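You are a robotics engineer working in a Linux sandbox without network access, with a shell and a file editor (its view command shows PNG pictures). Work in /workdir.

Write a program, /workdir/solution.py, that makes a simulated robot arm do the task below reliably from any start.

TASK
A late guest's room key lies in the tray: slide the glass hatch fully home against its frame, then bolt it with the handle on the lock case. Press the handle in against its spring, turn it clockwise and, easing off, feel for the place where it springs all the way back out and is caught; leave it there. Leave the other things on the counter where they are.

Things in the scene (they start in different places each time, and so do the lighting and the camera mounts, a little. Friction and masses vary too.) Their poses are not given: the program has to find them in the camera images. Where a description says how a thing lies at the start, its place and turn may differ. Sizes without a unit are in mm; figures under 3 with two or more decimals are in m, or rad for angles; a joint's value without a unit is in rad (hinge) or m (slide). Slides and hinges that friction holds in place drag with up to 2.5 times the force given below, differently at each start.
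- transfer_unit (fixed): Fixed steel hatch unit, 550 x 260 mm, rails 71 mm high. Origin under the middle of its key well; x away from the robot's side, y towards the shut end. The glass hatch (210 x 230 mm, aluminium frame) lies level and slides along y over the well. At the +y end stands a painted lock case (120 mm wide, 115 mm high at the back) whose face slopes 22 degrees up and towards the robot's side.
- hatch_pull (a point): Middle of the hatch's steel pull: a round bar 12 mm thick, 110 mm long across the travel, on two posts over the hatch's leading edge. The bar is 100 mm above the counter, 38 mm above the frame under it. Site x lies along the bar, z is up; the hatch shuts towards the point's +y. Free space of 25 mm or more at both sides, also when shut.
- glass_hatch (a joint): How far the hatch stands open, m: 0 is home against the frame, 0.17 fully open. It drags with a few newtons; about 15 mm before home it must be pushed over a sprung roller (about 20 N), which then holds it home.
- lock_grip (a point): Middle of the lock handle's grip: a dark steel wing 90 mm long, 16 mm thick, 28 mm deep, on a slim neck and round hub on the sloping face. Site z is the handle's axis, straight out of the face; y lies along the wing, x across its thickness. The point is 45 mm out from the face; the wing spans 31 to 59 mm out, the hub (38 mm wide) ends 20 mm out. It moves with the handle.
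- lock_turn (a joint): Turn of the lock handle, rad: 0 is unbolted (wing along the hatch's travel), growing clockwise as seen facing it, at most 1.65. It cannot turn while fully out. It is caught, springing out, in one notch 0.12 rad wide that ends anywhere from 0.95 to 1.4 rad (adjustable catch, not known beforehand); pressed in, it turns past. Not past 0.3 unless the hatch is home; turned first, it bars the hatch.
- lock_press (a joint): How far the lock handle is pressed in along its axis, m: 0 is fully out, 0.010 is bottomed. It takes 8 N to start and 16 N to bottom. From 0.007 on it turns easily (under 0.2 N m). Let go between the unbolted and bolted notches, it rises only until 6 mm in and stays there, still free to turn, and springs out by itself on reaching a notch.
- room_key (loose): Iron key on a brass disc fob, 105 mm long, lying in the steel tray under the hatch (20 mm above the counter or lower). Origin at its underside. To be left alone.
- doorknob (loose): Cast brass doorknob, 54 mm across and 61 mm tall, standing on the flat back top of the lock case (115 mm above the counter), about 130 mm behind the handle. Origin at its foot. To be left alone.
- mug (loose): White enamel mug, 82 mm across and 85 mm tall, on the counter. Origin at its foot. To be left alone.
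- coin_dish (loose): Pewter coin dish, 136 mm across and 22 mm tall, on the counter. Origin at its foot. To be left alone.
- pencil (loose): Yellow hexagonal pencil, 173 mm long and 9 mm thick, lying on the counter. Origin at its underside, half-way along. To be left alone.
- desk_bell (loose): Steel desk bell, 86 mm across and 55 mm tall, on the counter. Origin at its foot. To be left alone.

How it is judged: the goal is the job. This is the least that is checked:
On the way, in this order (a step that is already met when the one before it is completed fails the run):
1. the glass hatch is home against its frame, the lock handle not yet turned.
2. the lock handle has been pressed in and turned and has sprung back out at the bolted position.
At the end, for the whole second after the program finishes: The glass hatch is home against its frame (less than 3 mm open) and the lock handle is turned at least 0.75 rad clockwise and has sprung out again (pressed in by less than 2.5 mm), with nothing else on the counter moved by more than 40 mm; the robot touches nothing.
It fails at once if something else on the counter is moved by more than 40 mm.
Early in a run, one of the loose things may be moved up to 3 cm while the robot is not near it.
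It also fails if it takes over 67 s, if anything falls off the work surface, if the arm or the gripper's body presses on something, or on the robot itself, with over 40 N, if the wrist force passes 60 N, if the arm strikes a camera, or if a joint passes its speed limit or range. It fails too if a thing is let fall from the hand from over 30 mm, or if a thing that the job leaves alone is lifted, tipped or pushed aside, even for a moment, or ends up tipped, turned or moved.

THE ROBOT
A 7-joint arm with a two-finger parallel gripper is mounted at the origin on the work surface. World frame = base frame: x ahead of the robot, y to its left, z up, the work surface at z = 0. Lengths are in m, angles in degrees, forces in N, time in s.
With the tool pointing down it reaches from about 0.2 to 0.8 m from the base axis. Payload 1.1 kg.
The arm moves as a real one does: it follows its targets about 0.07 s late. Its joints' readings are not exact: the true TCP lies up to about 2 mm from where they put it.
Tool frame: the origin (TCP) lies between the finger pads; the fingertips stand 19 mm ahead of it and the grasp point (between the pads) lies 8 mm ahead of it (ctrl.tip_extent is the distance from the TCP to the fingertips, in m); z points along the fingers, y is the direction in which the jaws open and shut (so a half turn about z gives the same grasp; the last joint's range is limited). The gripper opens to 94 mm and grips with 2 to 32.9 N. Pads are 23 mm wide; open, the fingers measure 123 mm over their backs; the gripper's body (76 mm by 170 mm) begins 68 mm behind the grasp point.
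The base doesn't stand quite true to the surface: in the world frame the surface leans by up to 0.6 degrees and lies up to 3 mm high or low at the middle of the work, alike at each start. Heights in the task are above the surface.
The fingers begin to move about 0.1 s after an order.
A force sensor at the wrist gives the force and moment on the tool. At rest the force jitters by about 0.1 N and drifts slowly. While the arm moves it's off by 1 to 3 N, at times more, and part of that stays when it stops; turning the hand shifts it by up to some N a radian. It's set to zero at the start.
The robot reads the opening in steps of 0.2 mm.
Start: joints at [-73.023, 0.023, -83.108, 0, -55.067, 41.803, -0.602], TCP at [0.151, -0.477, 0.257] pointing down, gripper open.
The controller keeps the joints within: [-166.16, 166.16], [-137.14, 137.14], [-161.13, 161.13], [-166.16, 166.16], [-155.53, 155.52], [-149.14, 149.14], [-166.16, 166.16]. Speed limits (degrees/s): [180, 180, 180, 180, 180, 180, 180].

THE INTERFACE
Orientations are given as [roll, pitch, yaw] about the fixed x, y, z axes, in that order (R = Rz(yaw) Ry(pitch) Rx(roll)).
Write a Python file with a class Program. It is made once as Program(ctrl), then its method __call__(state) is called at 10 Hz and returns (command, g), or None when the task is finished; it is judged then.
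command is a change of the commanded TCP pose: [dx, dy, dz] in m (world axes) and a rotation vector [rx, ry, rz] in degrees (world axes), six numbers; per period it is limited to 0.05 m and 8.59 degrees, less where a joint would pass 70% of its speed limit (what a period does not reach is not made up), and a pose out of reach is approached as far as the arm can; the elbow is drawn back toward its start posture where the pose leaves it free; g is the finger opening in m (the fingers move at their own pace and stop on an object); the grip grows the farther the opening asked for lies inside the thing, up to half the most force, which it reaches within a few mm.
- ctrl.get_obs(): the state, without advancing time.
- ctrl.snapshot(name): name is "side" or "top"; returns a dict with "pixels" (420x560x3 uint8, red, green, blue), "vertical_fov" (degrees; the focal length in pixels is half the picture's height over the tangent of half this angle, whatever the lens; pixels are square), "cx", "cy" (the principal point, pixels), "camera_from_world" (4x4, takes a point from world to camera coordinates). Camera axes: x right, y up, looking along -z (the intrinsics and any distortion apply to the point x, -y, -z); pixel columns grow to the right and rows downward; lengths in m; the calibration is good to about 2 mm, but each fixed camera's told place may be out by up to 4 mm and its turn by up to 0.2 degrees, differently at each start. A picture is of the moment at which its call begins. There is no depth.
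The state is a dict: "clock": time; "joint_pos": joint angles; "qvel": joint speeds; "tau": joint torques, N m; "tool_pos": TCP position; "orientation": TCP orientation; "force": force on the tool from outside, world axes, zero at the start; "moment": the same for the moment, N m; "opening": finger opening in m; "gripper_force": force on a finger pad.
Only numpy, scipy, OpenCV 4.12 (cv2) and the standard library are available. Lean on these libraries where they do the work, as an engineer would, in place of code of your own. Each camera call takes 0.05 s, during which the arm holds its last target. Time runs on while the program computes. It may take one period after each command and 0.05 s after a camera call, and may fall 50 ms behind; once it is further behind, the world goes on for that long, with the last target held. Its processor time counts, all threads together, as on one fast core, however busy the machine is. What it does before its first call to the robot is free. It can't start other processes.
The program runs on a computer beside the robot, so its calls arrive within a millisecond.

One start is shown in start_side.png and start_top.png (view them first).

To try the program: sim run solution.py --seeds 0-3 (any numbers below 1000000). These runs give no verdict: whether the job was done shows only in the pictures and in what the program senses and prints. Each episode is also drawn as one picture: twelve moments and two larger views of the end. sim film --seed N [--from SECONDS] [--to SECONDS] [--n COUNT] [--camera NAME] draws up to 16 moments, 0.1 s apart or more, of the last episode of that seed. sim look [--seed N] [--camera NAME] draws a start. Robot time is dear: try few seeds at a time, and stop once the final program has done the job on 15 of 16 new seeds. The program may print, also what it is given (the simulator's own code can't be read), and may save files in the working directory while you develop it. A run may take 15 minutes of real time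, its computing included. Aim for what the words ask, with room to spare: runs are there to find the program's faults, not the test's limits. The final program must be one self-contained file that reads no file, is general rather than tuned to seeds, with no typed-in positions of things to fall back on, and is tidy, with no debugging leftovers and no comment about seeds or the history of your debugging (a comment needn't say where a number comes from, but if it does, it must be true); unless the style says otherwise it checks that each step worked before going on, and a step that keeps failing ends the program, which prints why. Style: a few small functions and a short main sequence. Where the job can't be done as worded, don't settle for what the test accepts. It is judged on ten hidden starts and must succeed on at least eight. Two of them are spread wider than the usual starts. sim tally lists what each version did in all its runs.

```bash
cd /workdir; ls -la; sim --help; nproc; python3 -c "import cv2,scipy,sys;print(cv2.__version__,scipy.__version__,sys.version)"
```

View /workdir/start_side.png

View /workdir/start_top.png

```text
total 588
drwxr-xr-x  3 agent agent   4096 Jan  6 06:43 .
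drwxr-xr-x 23 root  root    4096 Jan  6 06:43 ..
drwxr-xr-x  2 agent agent   4096 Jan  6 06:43 pics
-rw-r--r--  1 agent agent 291846 Jan  1  1970 start_side.png
-rw-r--r--  1 agent agent 293076 Jan  1  1970 start_top.png
usage: sim [-h] {run,look,film,tally} ...

positional arguments:
  {run,look,film,tally}

options:
  -h, --help            show this help message and exit
4
4.12.0 1.16.1 3.13.15 (main, Aug  5 2026, 12:25:43) [GCC 15.3.0]
```

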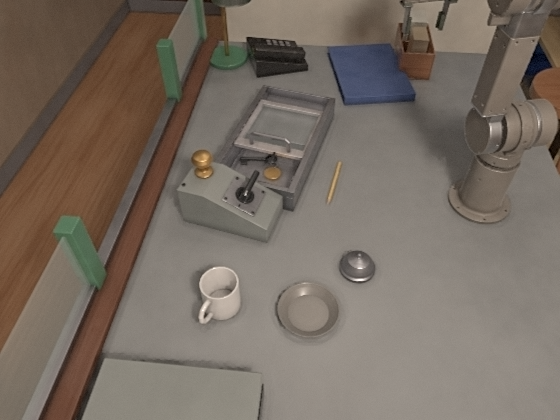

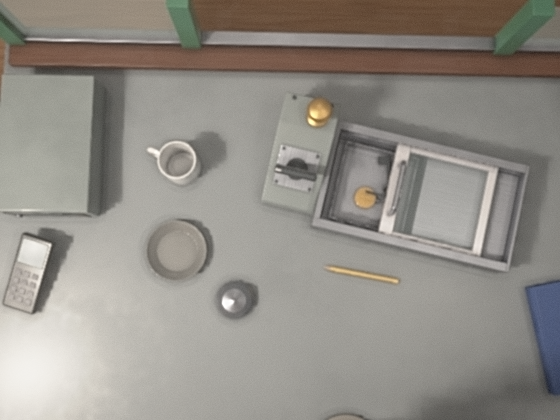

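```bash
cd /workdir; for c in run look film tally; do sim $c --help; done; ls pics; python3 -c "import matplotlib" ; cat > cap.py <<'E'
import numpy as np, pickle, time, os
class Program:
    def __init__(s, ctrl):
        s.c=ctrl
        d={n:[ctrl.snapshot(n) for _ in range(2)] for n in ("side","top")}
        st=ctrl.get_obs()
        os.makedirs('data',exist_ok=True)
        k=len(os.listdir('data'))
        pickle.dump(d,open(f'data/{time.time():.3f}.pkl','wb'))
        for n in d: print(n,{k:v for k,v in d[n][0].items() if k!='pixels'})
        print(st, ctrl.tip_extent, [a for a in dir(ctrl) if a[0]!='_'])
    def __call__(s,st): return None
E
sim run cap.py --seeds 0-0
```

```text
usage: sim run [-h] [--seeds SEEDS] [--film] program

positional arguments:
  program

options:
  -h, --help     show this help message and exit
  --seeds SEEDS
  --film
usage: sim look [-h] [--seed SEED] [--camera CAMERA]

options:
  -h, --help       show this help message and exit
  --seed SEED
  --camera CAMERA
usage: sim film [-h] [--seed SEED] [--from START] [--to STOP] [--n N]
                [--camera CAMERA]

options:
  -h, --help       show this help message and exit
  --seed SEED
  --from START
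  --to STOP
  --n N
  --camera CAMERA
usage: sim tally [-h] [program]

positional arguments:
  program

options:
  -h, --help  show this help message and exit
seed 0: ran (1.5 s)
  peaks (forces smoothed over 0.04 s; joint_speed as a share of its limit): {'wrist_N': 0.03, 'joint_speed': 0.0}
  printed:
    side {'vertical_fov': 47.67238806661414, 'cx': 281.8850236541766, 'cy': 203.28044375181588, 'camera_from_world': array([[-0.99576888, -0.09137256,  0.00976656,  0.52278443],
           [ 0.07309912, -0.72322359,  0.68673441, -0.00204423],
           [-0.05568528,  0.68454269,  0.7268428 , -1.28259634],
           [ 0.        ,  0.        ,  0.        ,  1.        ]])}
    top {'vertical_fov': 42.33088409755951, 'cx': 284.27638619450045, 'cy': 220.17918006339545, 'camera_from_world': array([[-5.91377355e-03, -9.99982412e-01, -4.50115489e-04,
             1.44507805e-01],
           [ 9.91654587e-01, -5.92249388e-03,  1.28787048e-01,
            -5.18506860e-01],
           [-1.28787448e-01,  3.15258347e-04,  9.91672171e-01,
            -1.17314003e+00],
           [ 0.00000000e+00,  0.00000000e+00,  0.00000000e+00,
             1.00000000e+00]])}
    {'clock': 0.2, 'joint_pos': array([-7.30223756e+01,  5.49269832e-02, -8.31668814e+01,  4.94677444e-03,
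           -5.50804258e+01,  4.18029320e+01, -6.02224368e-01]), 'qvel': array([ 0.07690775, -0.07766058,  0.07692233, -0.02890875, -0.03516475,
            0.08508528, -0.0003937 ]), 'tau': array([-6.60991784e-02, -2.12579628e+01,  1.58016401e+01, -4.48935858e-01,
            1.35381663e+00, -5.50474161e-03,  7.43710710e-03]), 'tool_pos': array([ 0.15092871, -0.47623048,  0.25667708]), 'orientation': array([ 1.79993983e+02, -1.05108799e-01,  1.07580443e+02]), 'force': array([-0.13954288, -0.02769779, -0.15930406]), 'moment': array([ 0.00463611, -0.00613541,  0.01448207]), 'gripper_force': 0.0, 'opening': 0.09405} 0.019 ['PlanningError', 'get_obs', 'snapshot', 'tip_extent']
1 run
Traceback (most recent call last):
  File "<string>", line 1, in <module>
    import matplotlib
ModuleNotFoundError: No module named 'matplotlib'
```

```bash
cd /workdir; sed -i '/print/d' cap.py; sim run cap.py --seeds 1-11 | tail -5; ls data pics; sim look --seed 0; cat > v.py <<'E'
import pickle,glob,cv2,numpy as np
D=[pickle.load(open(f,'rb')) for f in sorted(glob.glob('data/*.pkl'))]
if __name__=='__main__':
  for n in('top','side'):
    im=[d[n][0]['pixels'][...,::-1] for d in D]
    cv2.imwrite(f'all_{n}.png',np.vstack([np.hstack(im[i:i+3]) for i in range(0,12,3)]))
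  for d in D:
    for n in d:
      s=d[n][0];T=np.linalg.inv(s['camera_from_world']);print(n,s['vertical_fov'],s['cx'],s['cy'],T[:3,3].round(3),np.std(d[n][0]['pixels'].astype(float)-d[n][1]['pixels']))
E
python3 v.py
```

View /workdir/all_top.png

View /workdir/all_side.png

```text
seed 10: ran (1.5 s)
  peaks (forces smoothed over 0.04 s; joint_speed as a share of its limit): {'wrist_N': 0.03, 'joint_speed': 0.0}
seed 11: ran (1.5 s)
  peaks (forces smoothed over 0.04 s; joint_speed as a share of its limit): {'wrist_N': 0.03, 'joint_speed': 0.0}
11 run
data:
1799217831.392.pkl
1799217853.551.pkl
1799217853.583.pkl
1799217853.666.pkl
1799217853.984.pkl
1799217858.864.pkl
1799217859.106.pkl
1799217859.196.pkl
1799217860.430.pkl
1799217862.909.pkl
1799217863.172.pkl
1799217863.363.pkl

pics:
picture: /workdir/pics/look_1.png
side 47.67238806661414 281.8850236541766 203.28044375181588 [0.449 0.924 0.929] 2.227038397060451
top 42.33088409755951 284.27638619450045 220.17918006339545 [0.364 0.142 1.23 ] 2.9528268643684705
side 47.67238806661414 281.8850236541766 203.28044375181588 [0.429 0.946 0.928] 2.266132723472395
top 42.33088409755951 284.27638619450045 220.17918006339545 [0.372 0.153 1.257] 2.9986610565797625
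side 47.67238806661414 281.8850236541766 203.28044375181588 [0.449 0.939 0.943] 2.177868674827175
top 42.33088409755951 284.27638619450045 220.17918006339545 [0.349 0.152 1.253] 3.0090602200336756
side 47.67238806661414 281.8850236541766 203.28044375181588 [0.444 0.941 0.964] 2.245333014440284
top 42.33088409755951 284.27638619450045 220.17918006339545 [0.359 0.169 1.256] 3.000408604849397
side 47.67238806661414 281.8850236541766 203.28044375181588 [0.464 0.912 0.957] 2.1950732915056554
top 42.33088409755951 284.27638619450045 220.17918006339545 [0.349 0.139 1.257] 2.9948865798385538
side 47.67238806661414 281.8850236541766 203.28044375181588 [0.433 0.936 0.947] 2.1835220099015595
top 42.33088409755951 284.27638619450045 220.17918006339545 [0.358 0.164 1.244] 2.9739660550034444
side 47.67238806661414 281.8850236541766 203.28044375181588 [0.45  0.923 0.94 ] 2.1761969885863914
top 42.33088409755951 284.27638619450045 220.17918006339545 [0.386 0.138 1.245] 3.0761579524276406
side 47.67238806661414 281.8850236541766 203.28044375181588 [0.431 0.919 0.948] 2.3264057396615034
top 42.33088409755951 284.27638619450045 220.17918006339545 [0.346 0.143 1.236] 3.001266632313546
side 47.67238806661414 281.8850236541766 203.28044375181588 [0.464 0.927 0.966] 2.344871300890802
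top 42.33088409755951 284.27638619450045 220.17918006339545 [0.38  0.162 1.247] 3.220524504598048
side 47.67238806661414 281.8850236541766 203.28044375181588 [0.463 0.94  0.952] 2.28457243993447
top 42.33088409755951 284.27638619450045 220.17918006339545 [0.357 0.15  1.257] 2.9598908177237186
side 47.67238806661414 281.8850236541766 203.28044375181588 [0.466 0.941 0.966] 2.158454255975489
top 42.33088409755951 284.27638619450045 220.17918006339545 [0.384 0.144 1.263] 3.078037079331185
side 47.67238806661414 281.8850236541766 203.28044375181588 [0.455 0.922 0.969] 2.453478822362796
top 42.33088409755951 284.27638619450045 220.17918006339545 [0.356 0.144 1.263] 2.97972363869745
```

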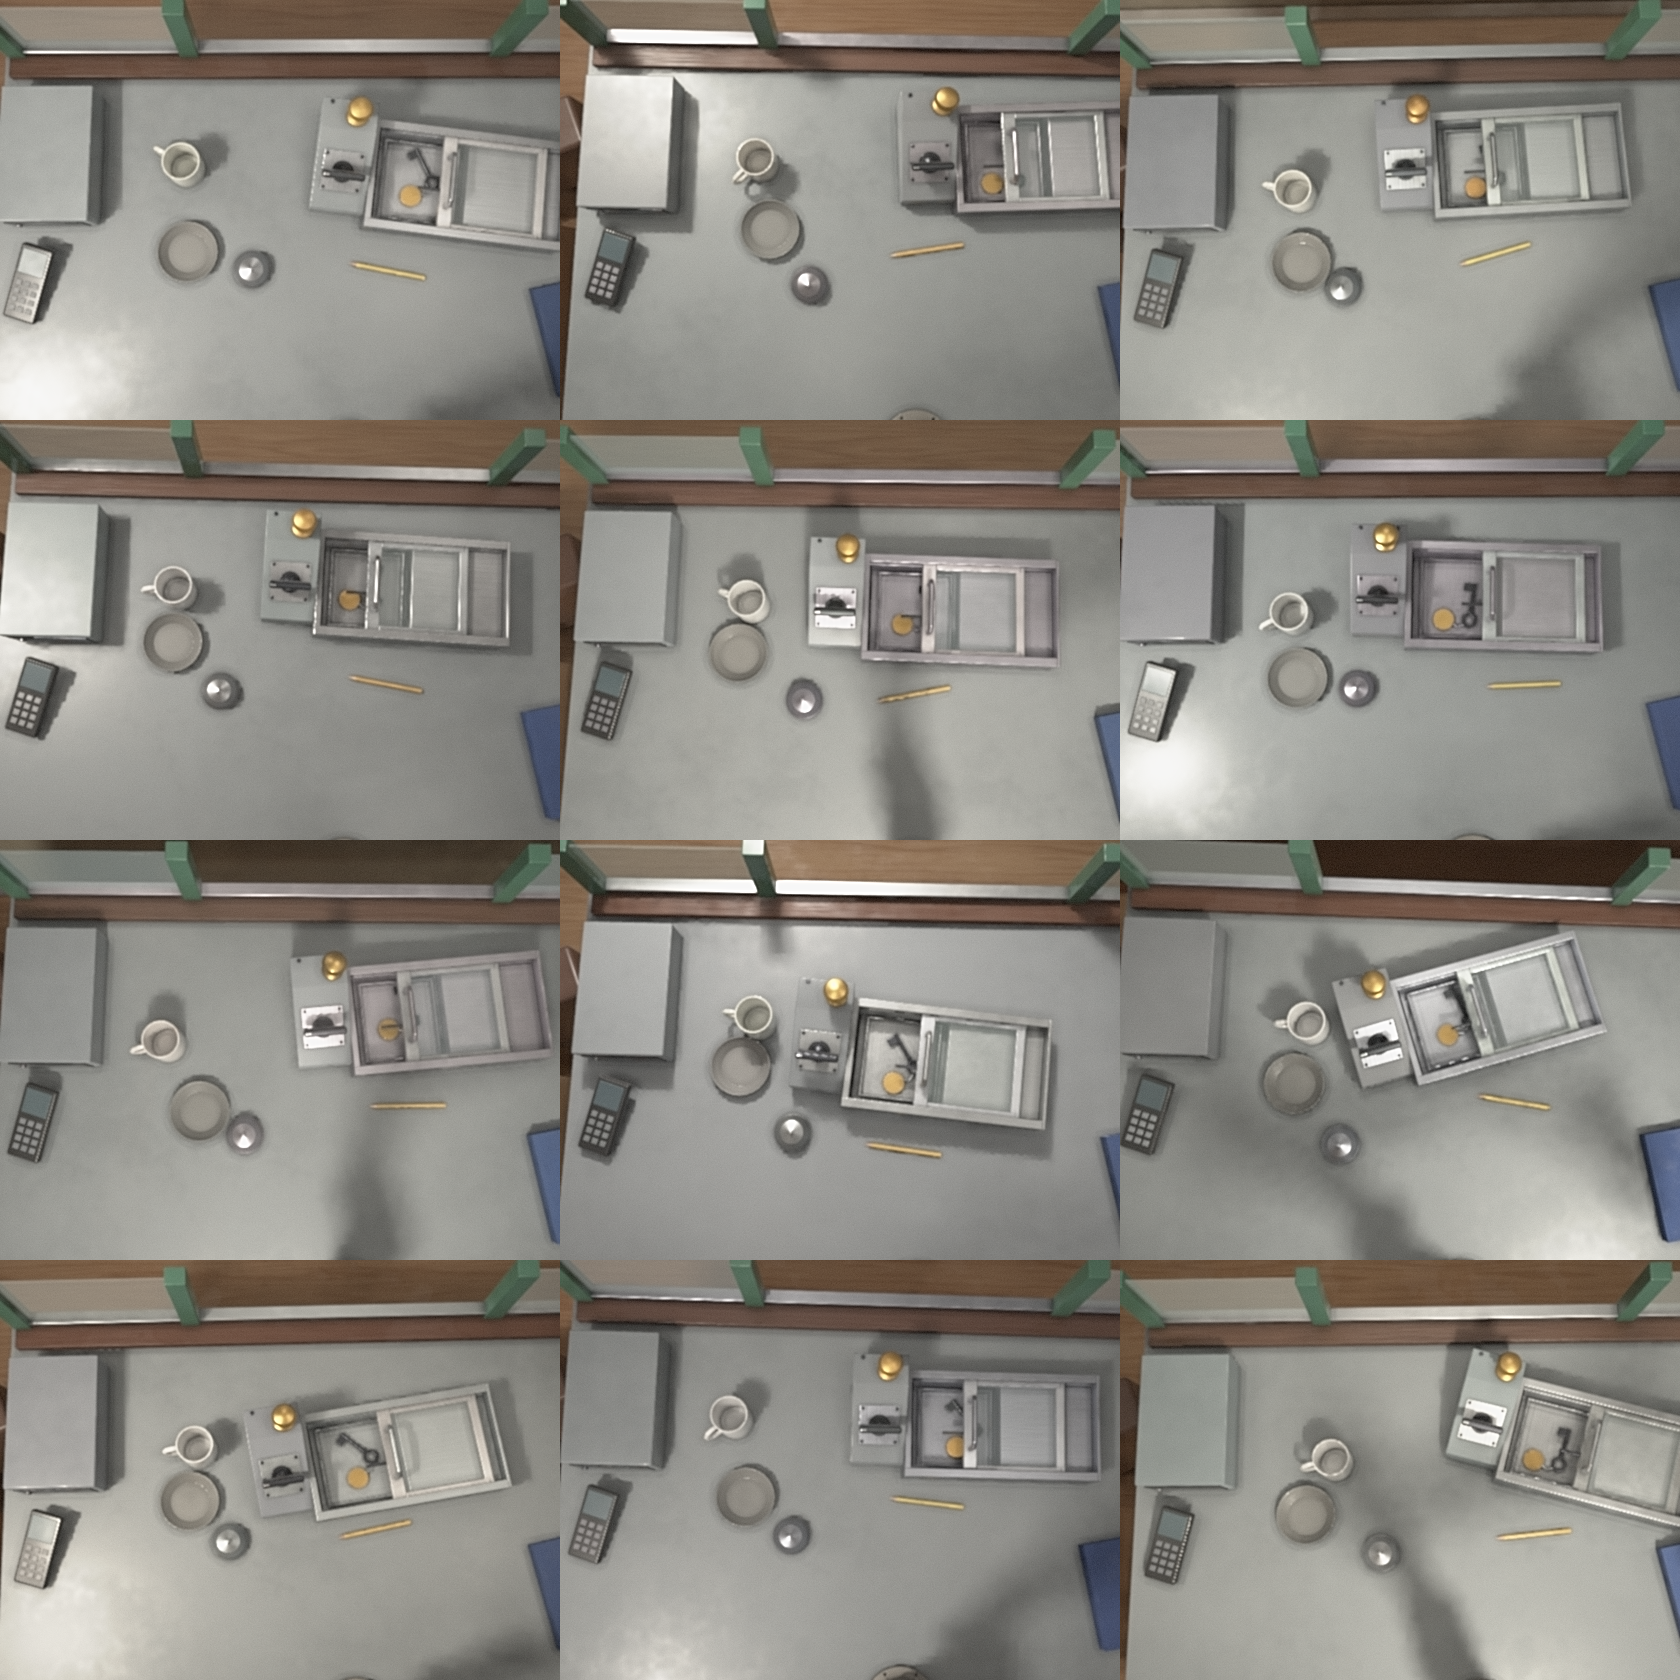

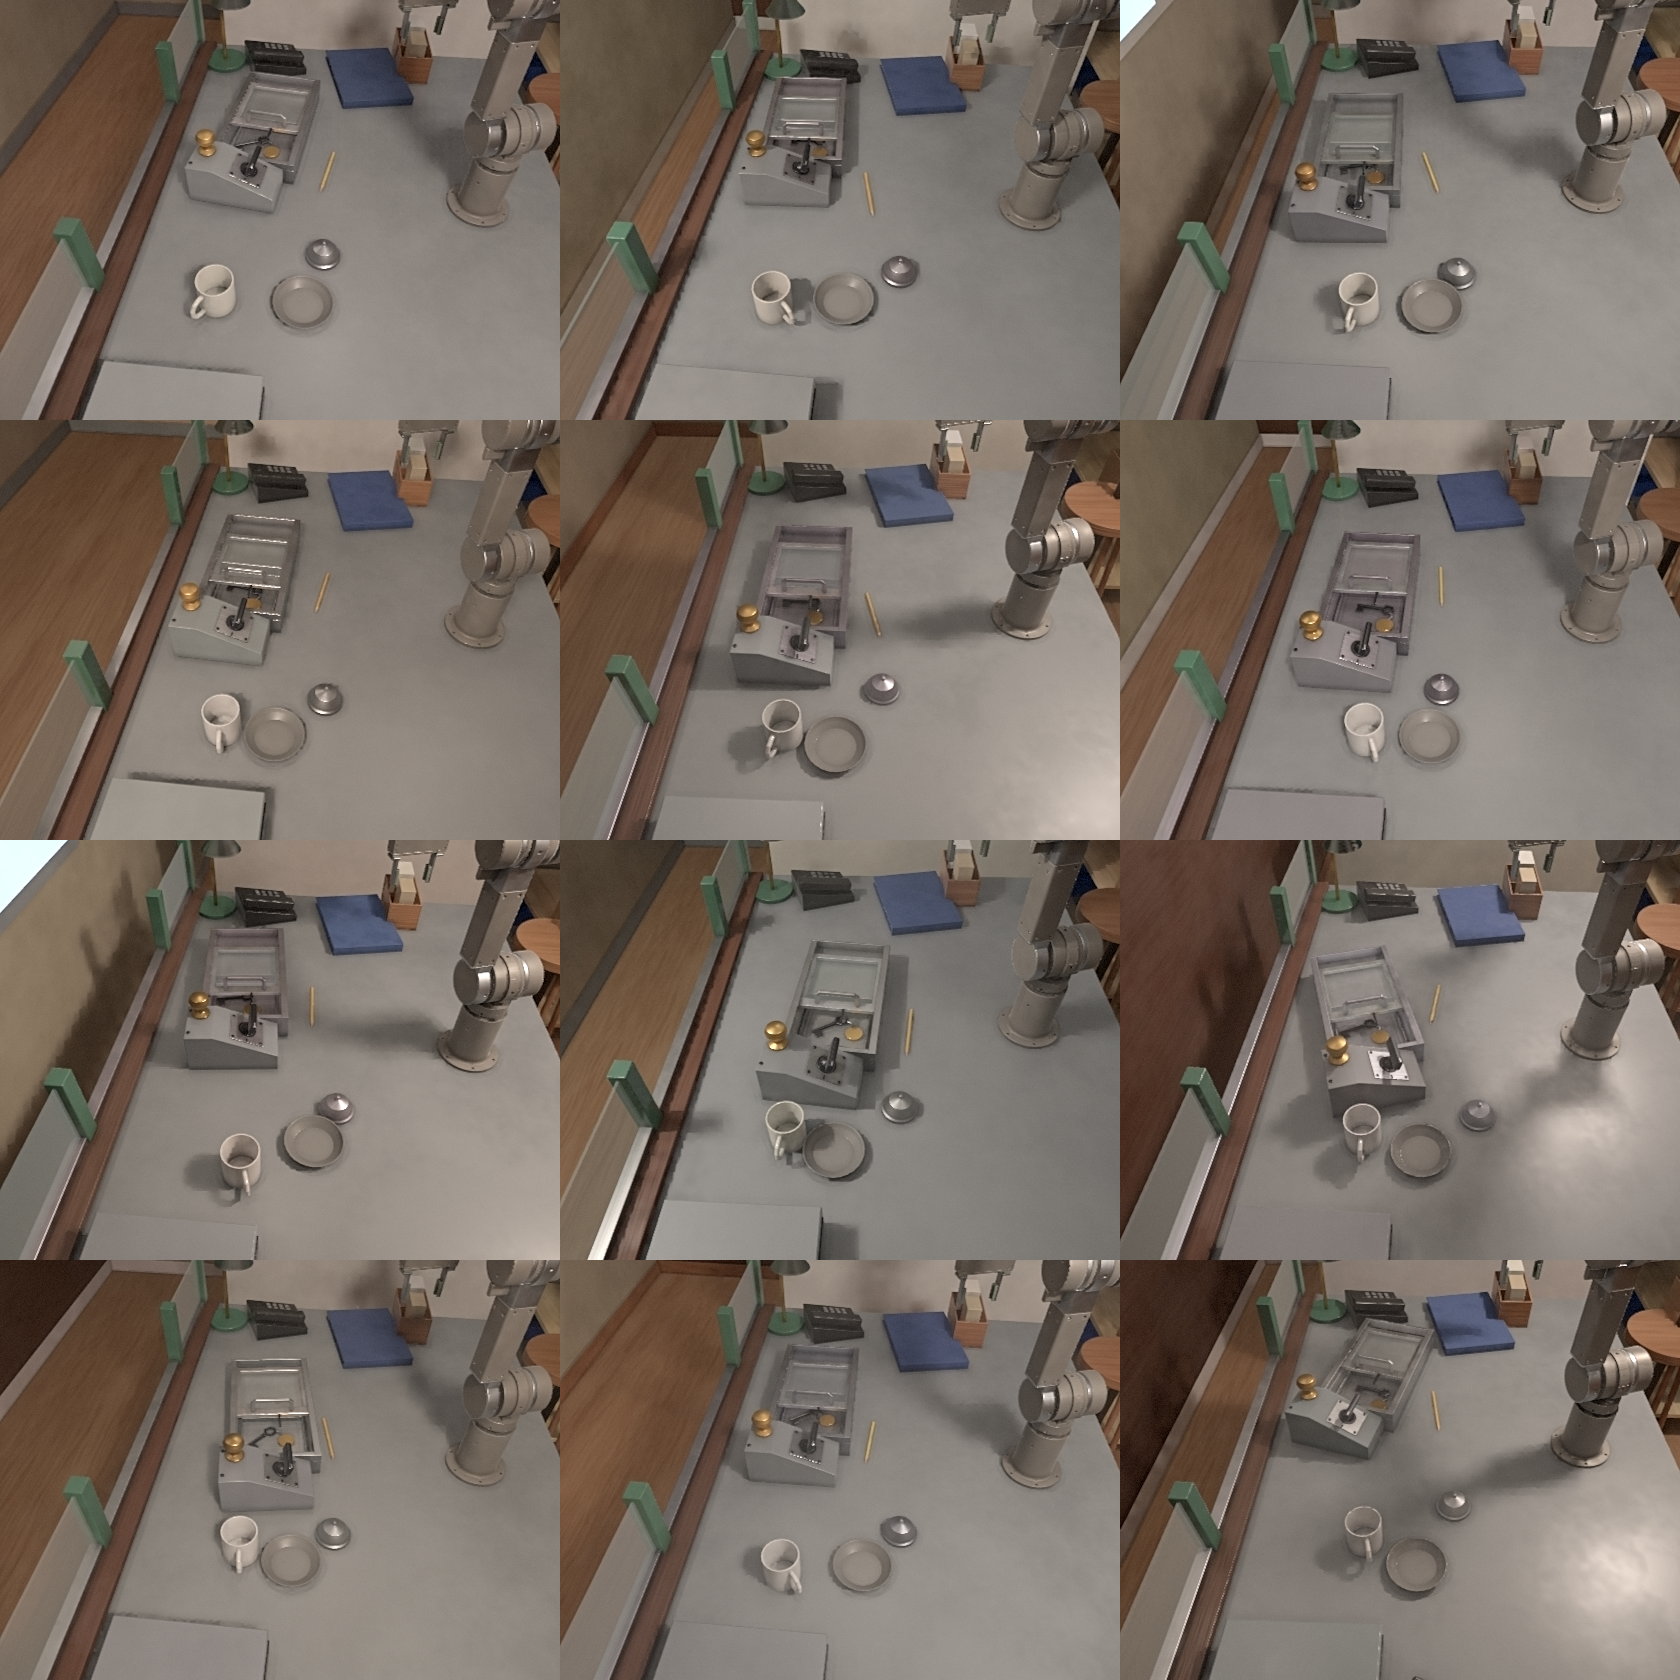

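```bash
cd /workdir; cat > z.py <<'E'
from v import *
def avg(d,n): return np.mean([s['pixels'] for s in d[n]],0)[...,::-1].astype(np.uint8)
a=avg(D[5],'top')[80:260,215:505]; b=avg(D[4],'top')[90:270,230:520]
cv2.imwrite('z1.png',cv2.resize(np.vstack([a,b]),None,fx=5,fy=5,interpolation=cv2.INTER_CUBIC))
a=avg(D[7],'side')[90:280,180:350]; b=avg(D[4],'side')[90:280,155:325]
cv2.imwrite('z2.png',cv2.resize(np.hstack([a,b]),None,fx=5.5,fy=5.5,interpolation=cv2.INTER_CUBIC))
E
python3 z.py
```

View /workdir/z1.png

View /workdir/z2.png

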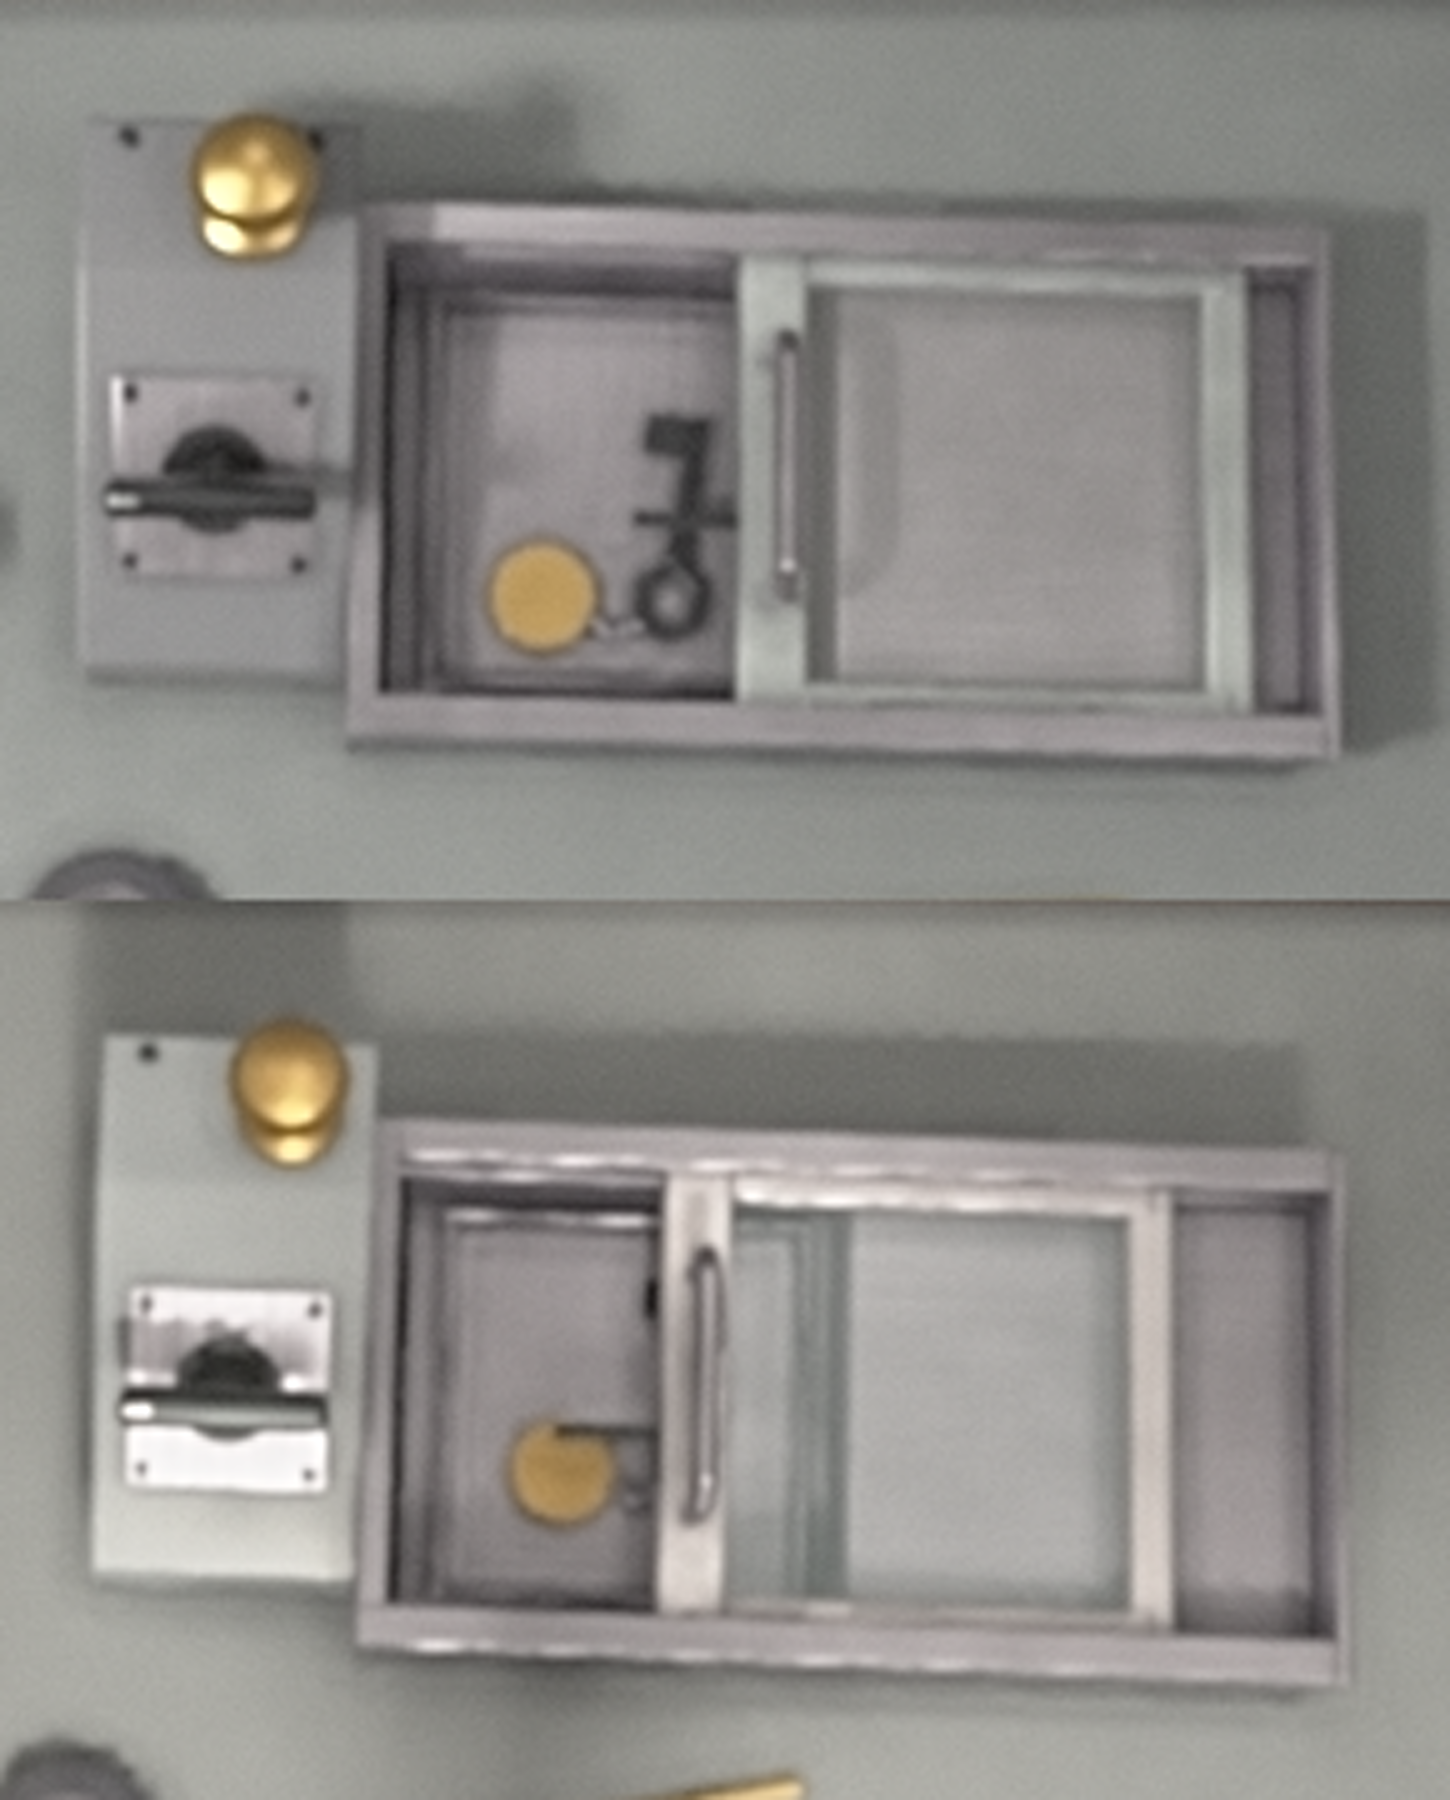

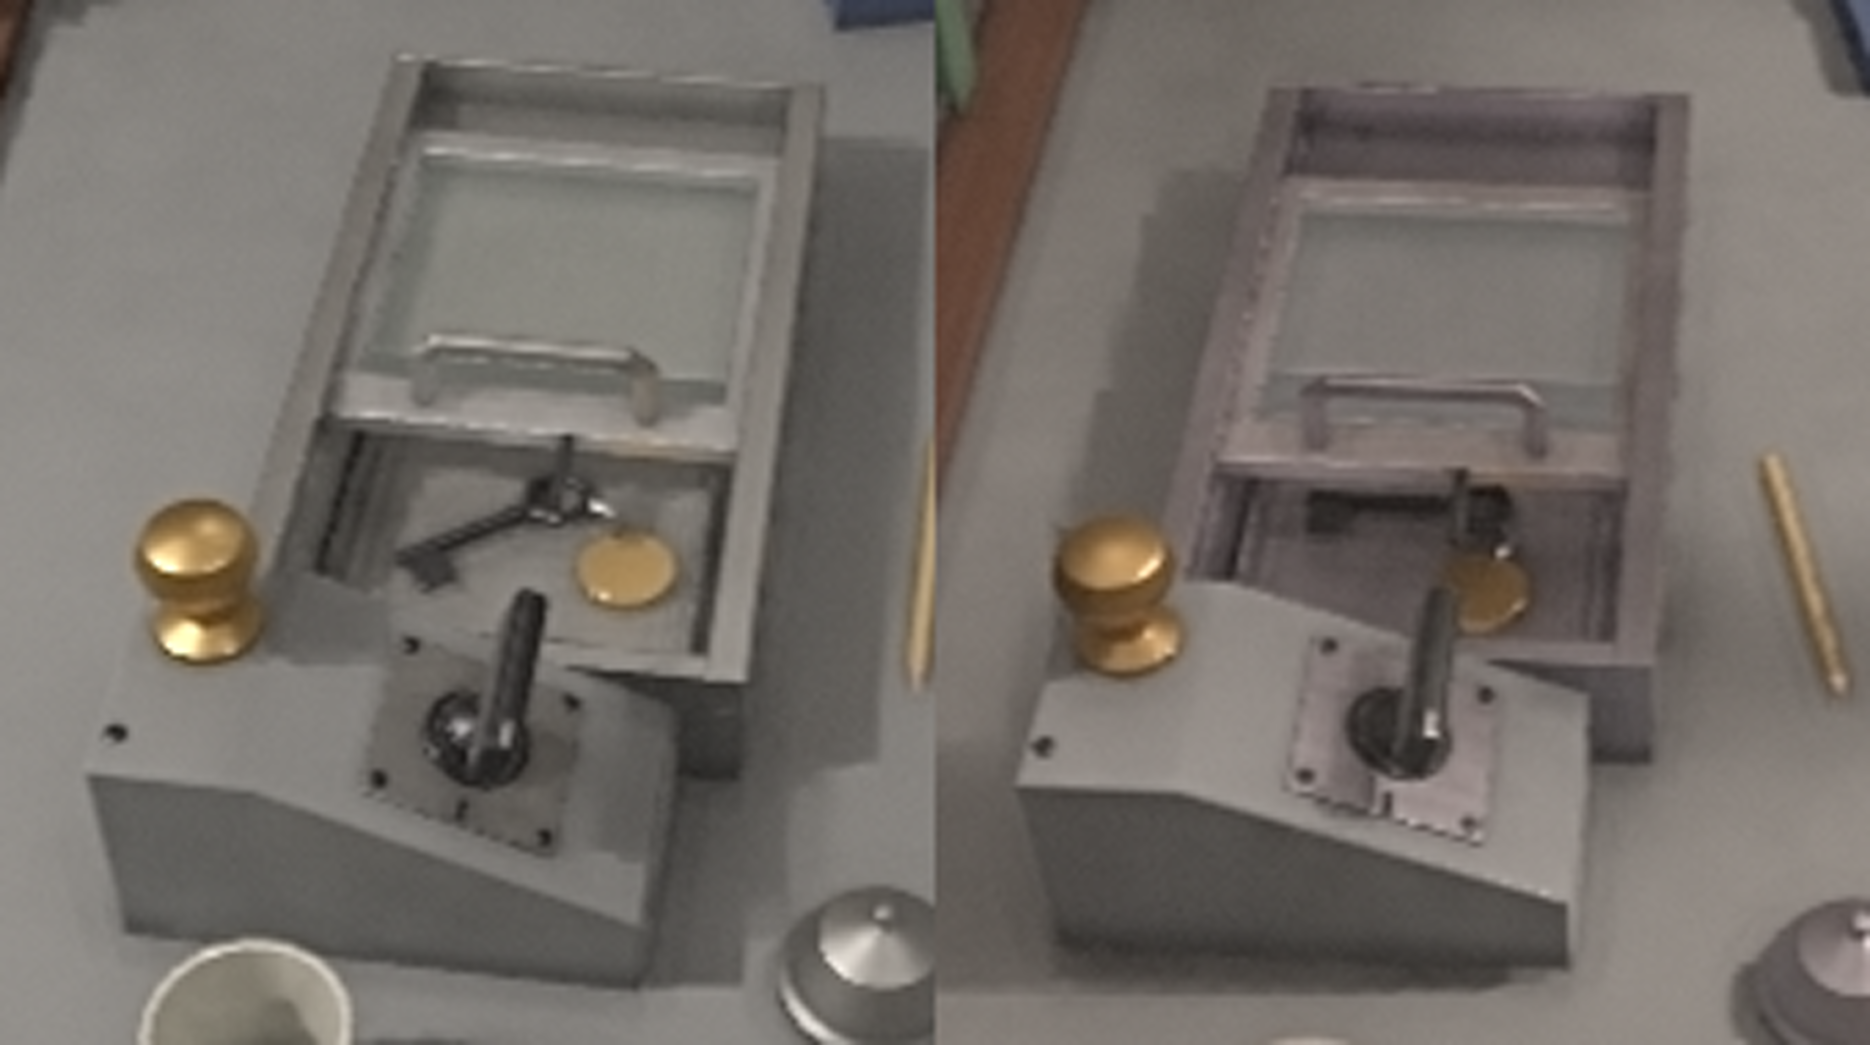

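```bash
cd /workdir; cat > tri.py <<'E'
from v import *
np.set_printoptions(suppress=True,precision=1)
def P(s):
    f=210/np.tan(np.radians(s['vertical_fov'])/2)
    return np.array([[f,0,s['cx']],[0,f,s['cy']],[0,0,1]])@np.diag([1,-1,-1])@s['camera_from_world'][:3]
d=D[4];Pt,Ps=P(d['top'][0]),P(d['side'][0])
def t(X,Y): return np.array([230+(X+.5)/5-.5,90+(Y-900+.5)/5-.5])
def s(X,Y): return np.array([155+(X-935+.5)/5.5-.5,90+(Y+.5)/5.5-.5])
pts={'sc_bl':((146,1303),(1304,776)),'sc_br':((315,1309),(1328,645)),'sc_fl':((141,1468),(1470,822)),'sc_fr':((309,1475),(1486,694)),
'sc_back':((148,1052),(1043,745)),'case_back+y':((104,1035),(1018,785)),'case_front+y':((92,1577),(1567,903)),'case_front-y':((352,1582),(1588,692)),'crease+y':((100,1180),(1180,792)),
'rail_near+y':((358,1643),(1652,662)),'rail_near-y':((1348,1684),(1690,95)),'rail_far-y':((1345,1155),(1270,88)),'in_near+y':((390,1603),(1617,643)),'in_near-y':((1335,1642),(1655,97)),'in_far-y':((1335,1193),(1302,92)),
'hatch_near':((660,1610),(1620,468)),'hatch_far':((668,1175),(1222,458)),'wing+y':((130,1410),(1433,718)),'wing-y':((320,1414),(1445,592)),'barn':((700,1505),(1528,388)),'barf':((708,1265),(1322,383)),'pin':((556,1430),(1460,535))}
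W={}
for k,(a,b) in pts.items():
    X=cv2.triangulatePoints(Pt,Ps,t(*a),s(*b))[:,0];X/=X[3];W[k]=X[:3]*1000
    q=Pt@X;print(k,W[k],q[:2]/q[2]-t(*a))
o=np.mean([W[k] for k in('sc_bl','sc_br','sc_fl','sc_fr')],0)
y=W['rail_near+y']-W['rail_near-y'];a=np.arctan2(-y[0],y[1]);print(np.degrees(a),o)
R=np.array([[np.cos(a),-np.sin(a),0],[np.sin(a),np.cos(a),0],[0,0,1]]);o[2]=0
for k in W: print(k,(W[k]-o)@R)
E
python3 tri.py
```

```text
sc_bl [625.3 217.3  95.8] [ 0.  -0.6]
sc_br [623.3 143.1  96.4] [ 0.  -0.6]
sc_fl [556.1 219.7  70.4] [ 0.  -0.5]
sc_fr [554.3 145.   68.2] [ 0.  -0.6]
sc_back [733.9 217.6 112.3] [ 0.  -0.5]
case_back+y [741.7 237.2 109.9] [ 0.  -0.3]
case_front+y [511.8 242.5  44.4] [ 0.1 -1.1]
case_front-y [509.3 125.2  48.4] [ 0.1 -0.6]
crease+y [675.3 237.6 109. ] [-0.   0.2]
rail_near+y [479.9 122.5  67.2] [ 0.1 -0.7]
rail_near-y [ 468.6 -312.3   63.1] [ 0.1 -1.3]
rail_far-y [ 711.1 -324.7   52.8] [ 0.  -1.2]
in_near+y [497.4 108.5  64.3] [ 0.  -0.3]
in_near-y [ 487.5 -306.7   65.2] [ 0.2 -1.6]
in_far-y [ 692.2 -318.6   55.1] [ 0. -1.]
hatch_near [498.  -11.6  59.1] [ 0.1 -1.1]
hatch_far [697.3 -16.9  54.6] [ 0.  -0.7]
wing+y [568.4 220.1 139.5] [ 0.  -0.3]
wing-y [569.9 140.3 129.7] [ 0.  -0.6]
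barn [540.8 -24.3  98.7] [ 0.2 -2. ]
barf [645.2 -28.9  95.4] [ 0.  -0.7]
pin [576.6  34.5  57.2] [ 0. -0.]
-1.4788971783060922 [589.7 181.3  82.7]
sc_bl [34.6 36.9 95.8]
sc_br [ 34.5 -37.3  96.4]
sc_fl [-34.6  37.5  70.4]
sc_fr [-34.5 -37.2  68.2]
sc_back [143.2  40.  112.3]
case_back+y [150.5  59.9 109.9]
case_front+y [-79.5  59.2  44.4]
case_front-y [-79.  -58.1  48.4]
crease+y [ 84.1  58.6 109. ]
rail_near+y [-108.3  -61.6   67.2]
rail_near-y [-108.3 -496.5   63.1]
rail_far-y [ 134.4 -502.7   52.8]
in_near+y [-90.5 -75.1  64.3]
in_near-y [ -89.6 -490.4   65.2]
in_far-y [ 115.3 -497.    55.1]
hatch_near [ -86.7 -195.2   59.1]
hatch_far [ 112.7 -195.3   54.6]
wing+y [-22.3  38.3 139.5]
wing-y [-18.7 -41.4 129.7]
barn [ -43.6 -206.7   98.7]
barf [  60.8 -208.6   95.4]
pin [  -9.3 -147.1   57.2]
```

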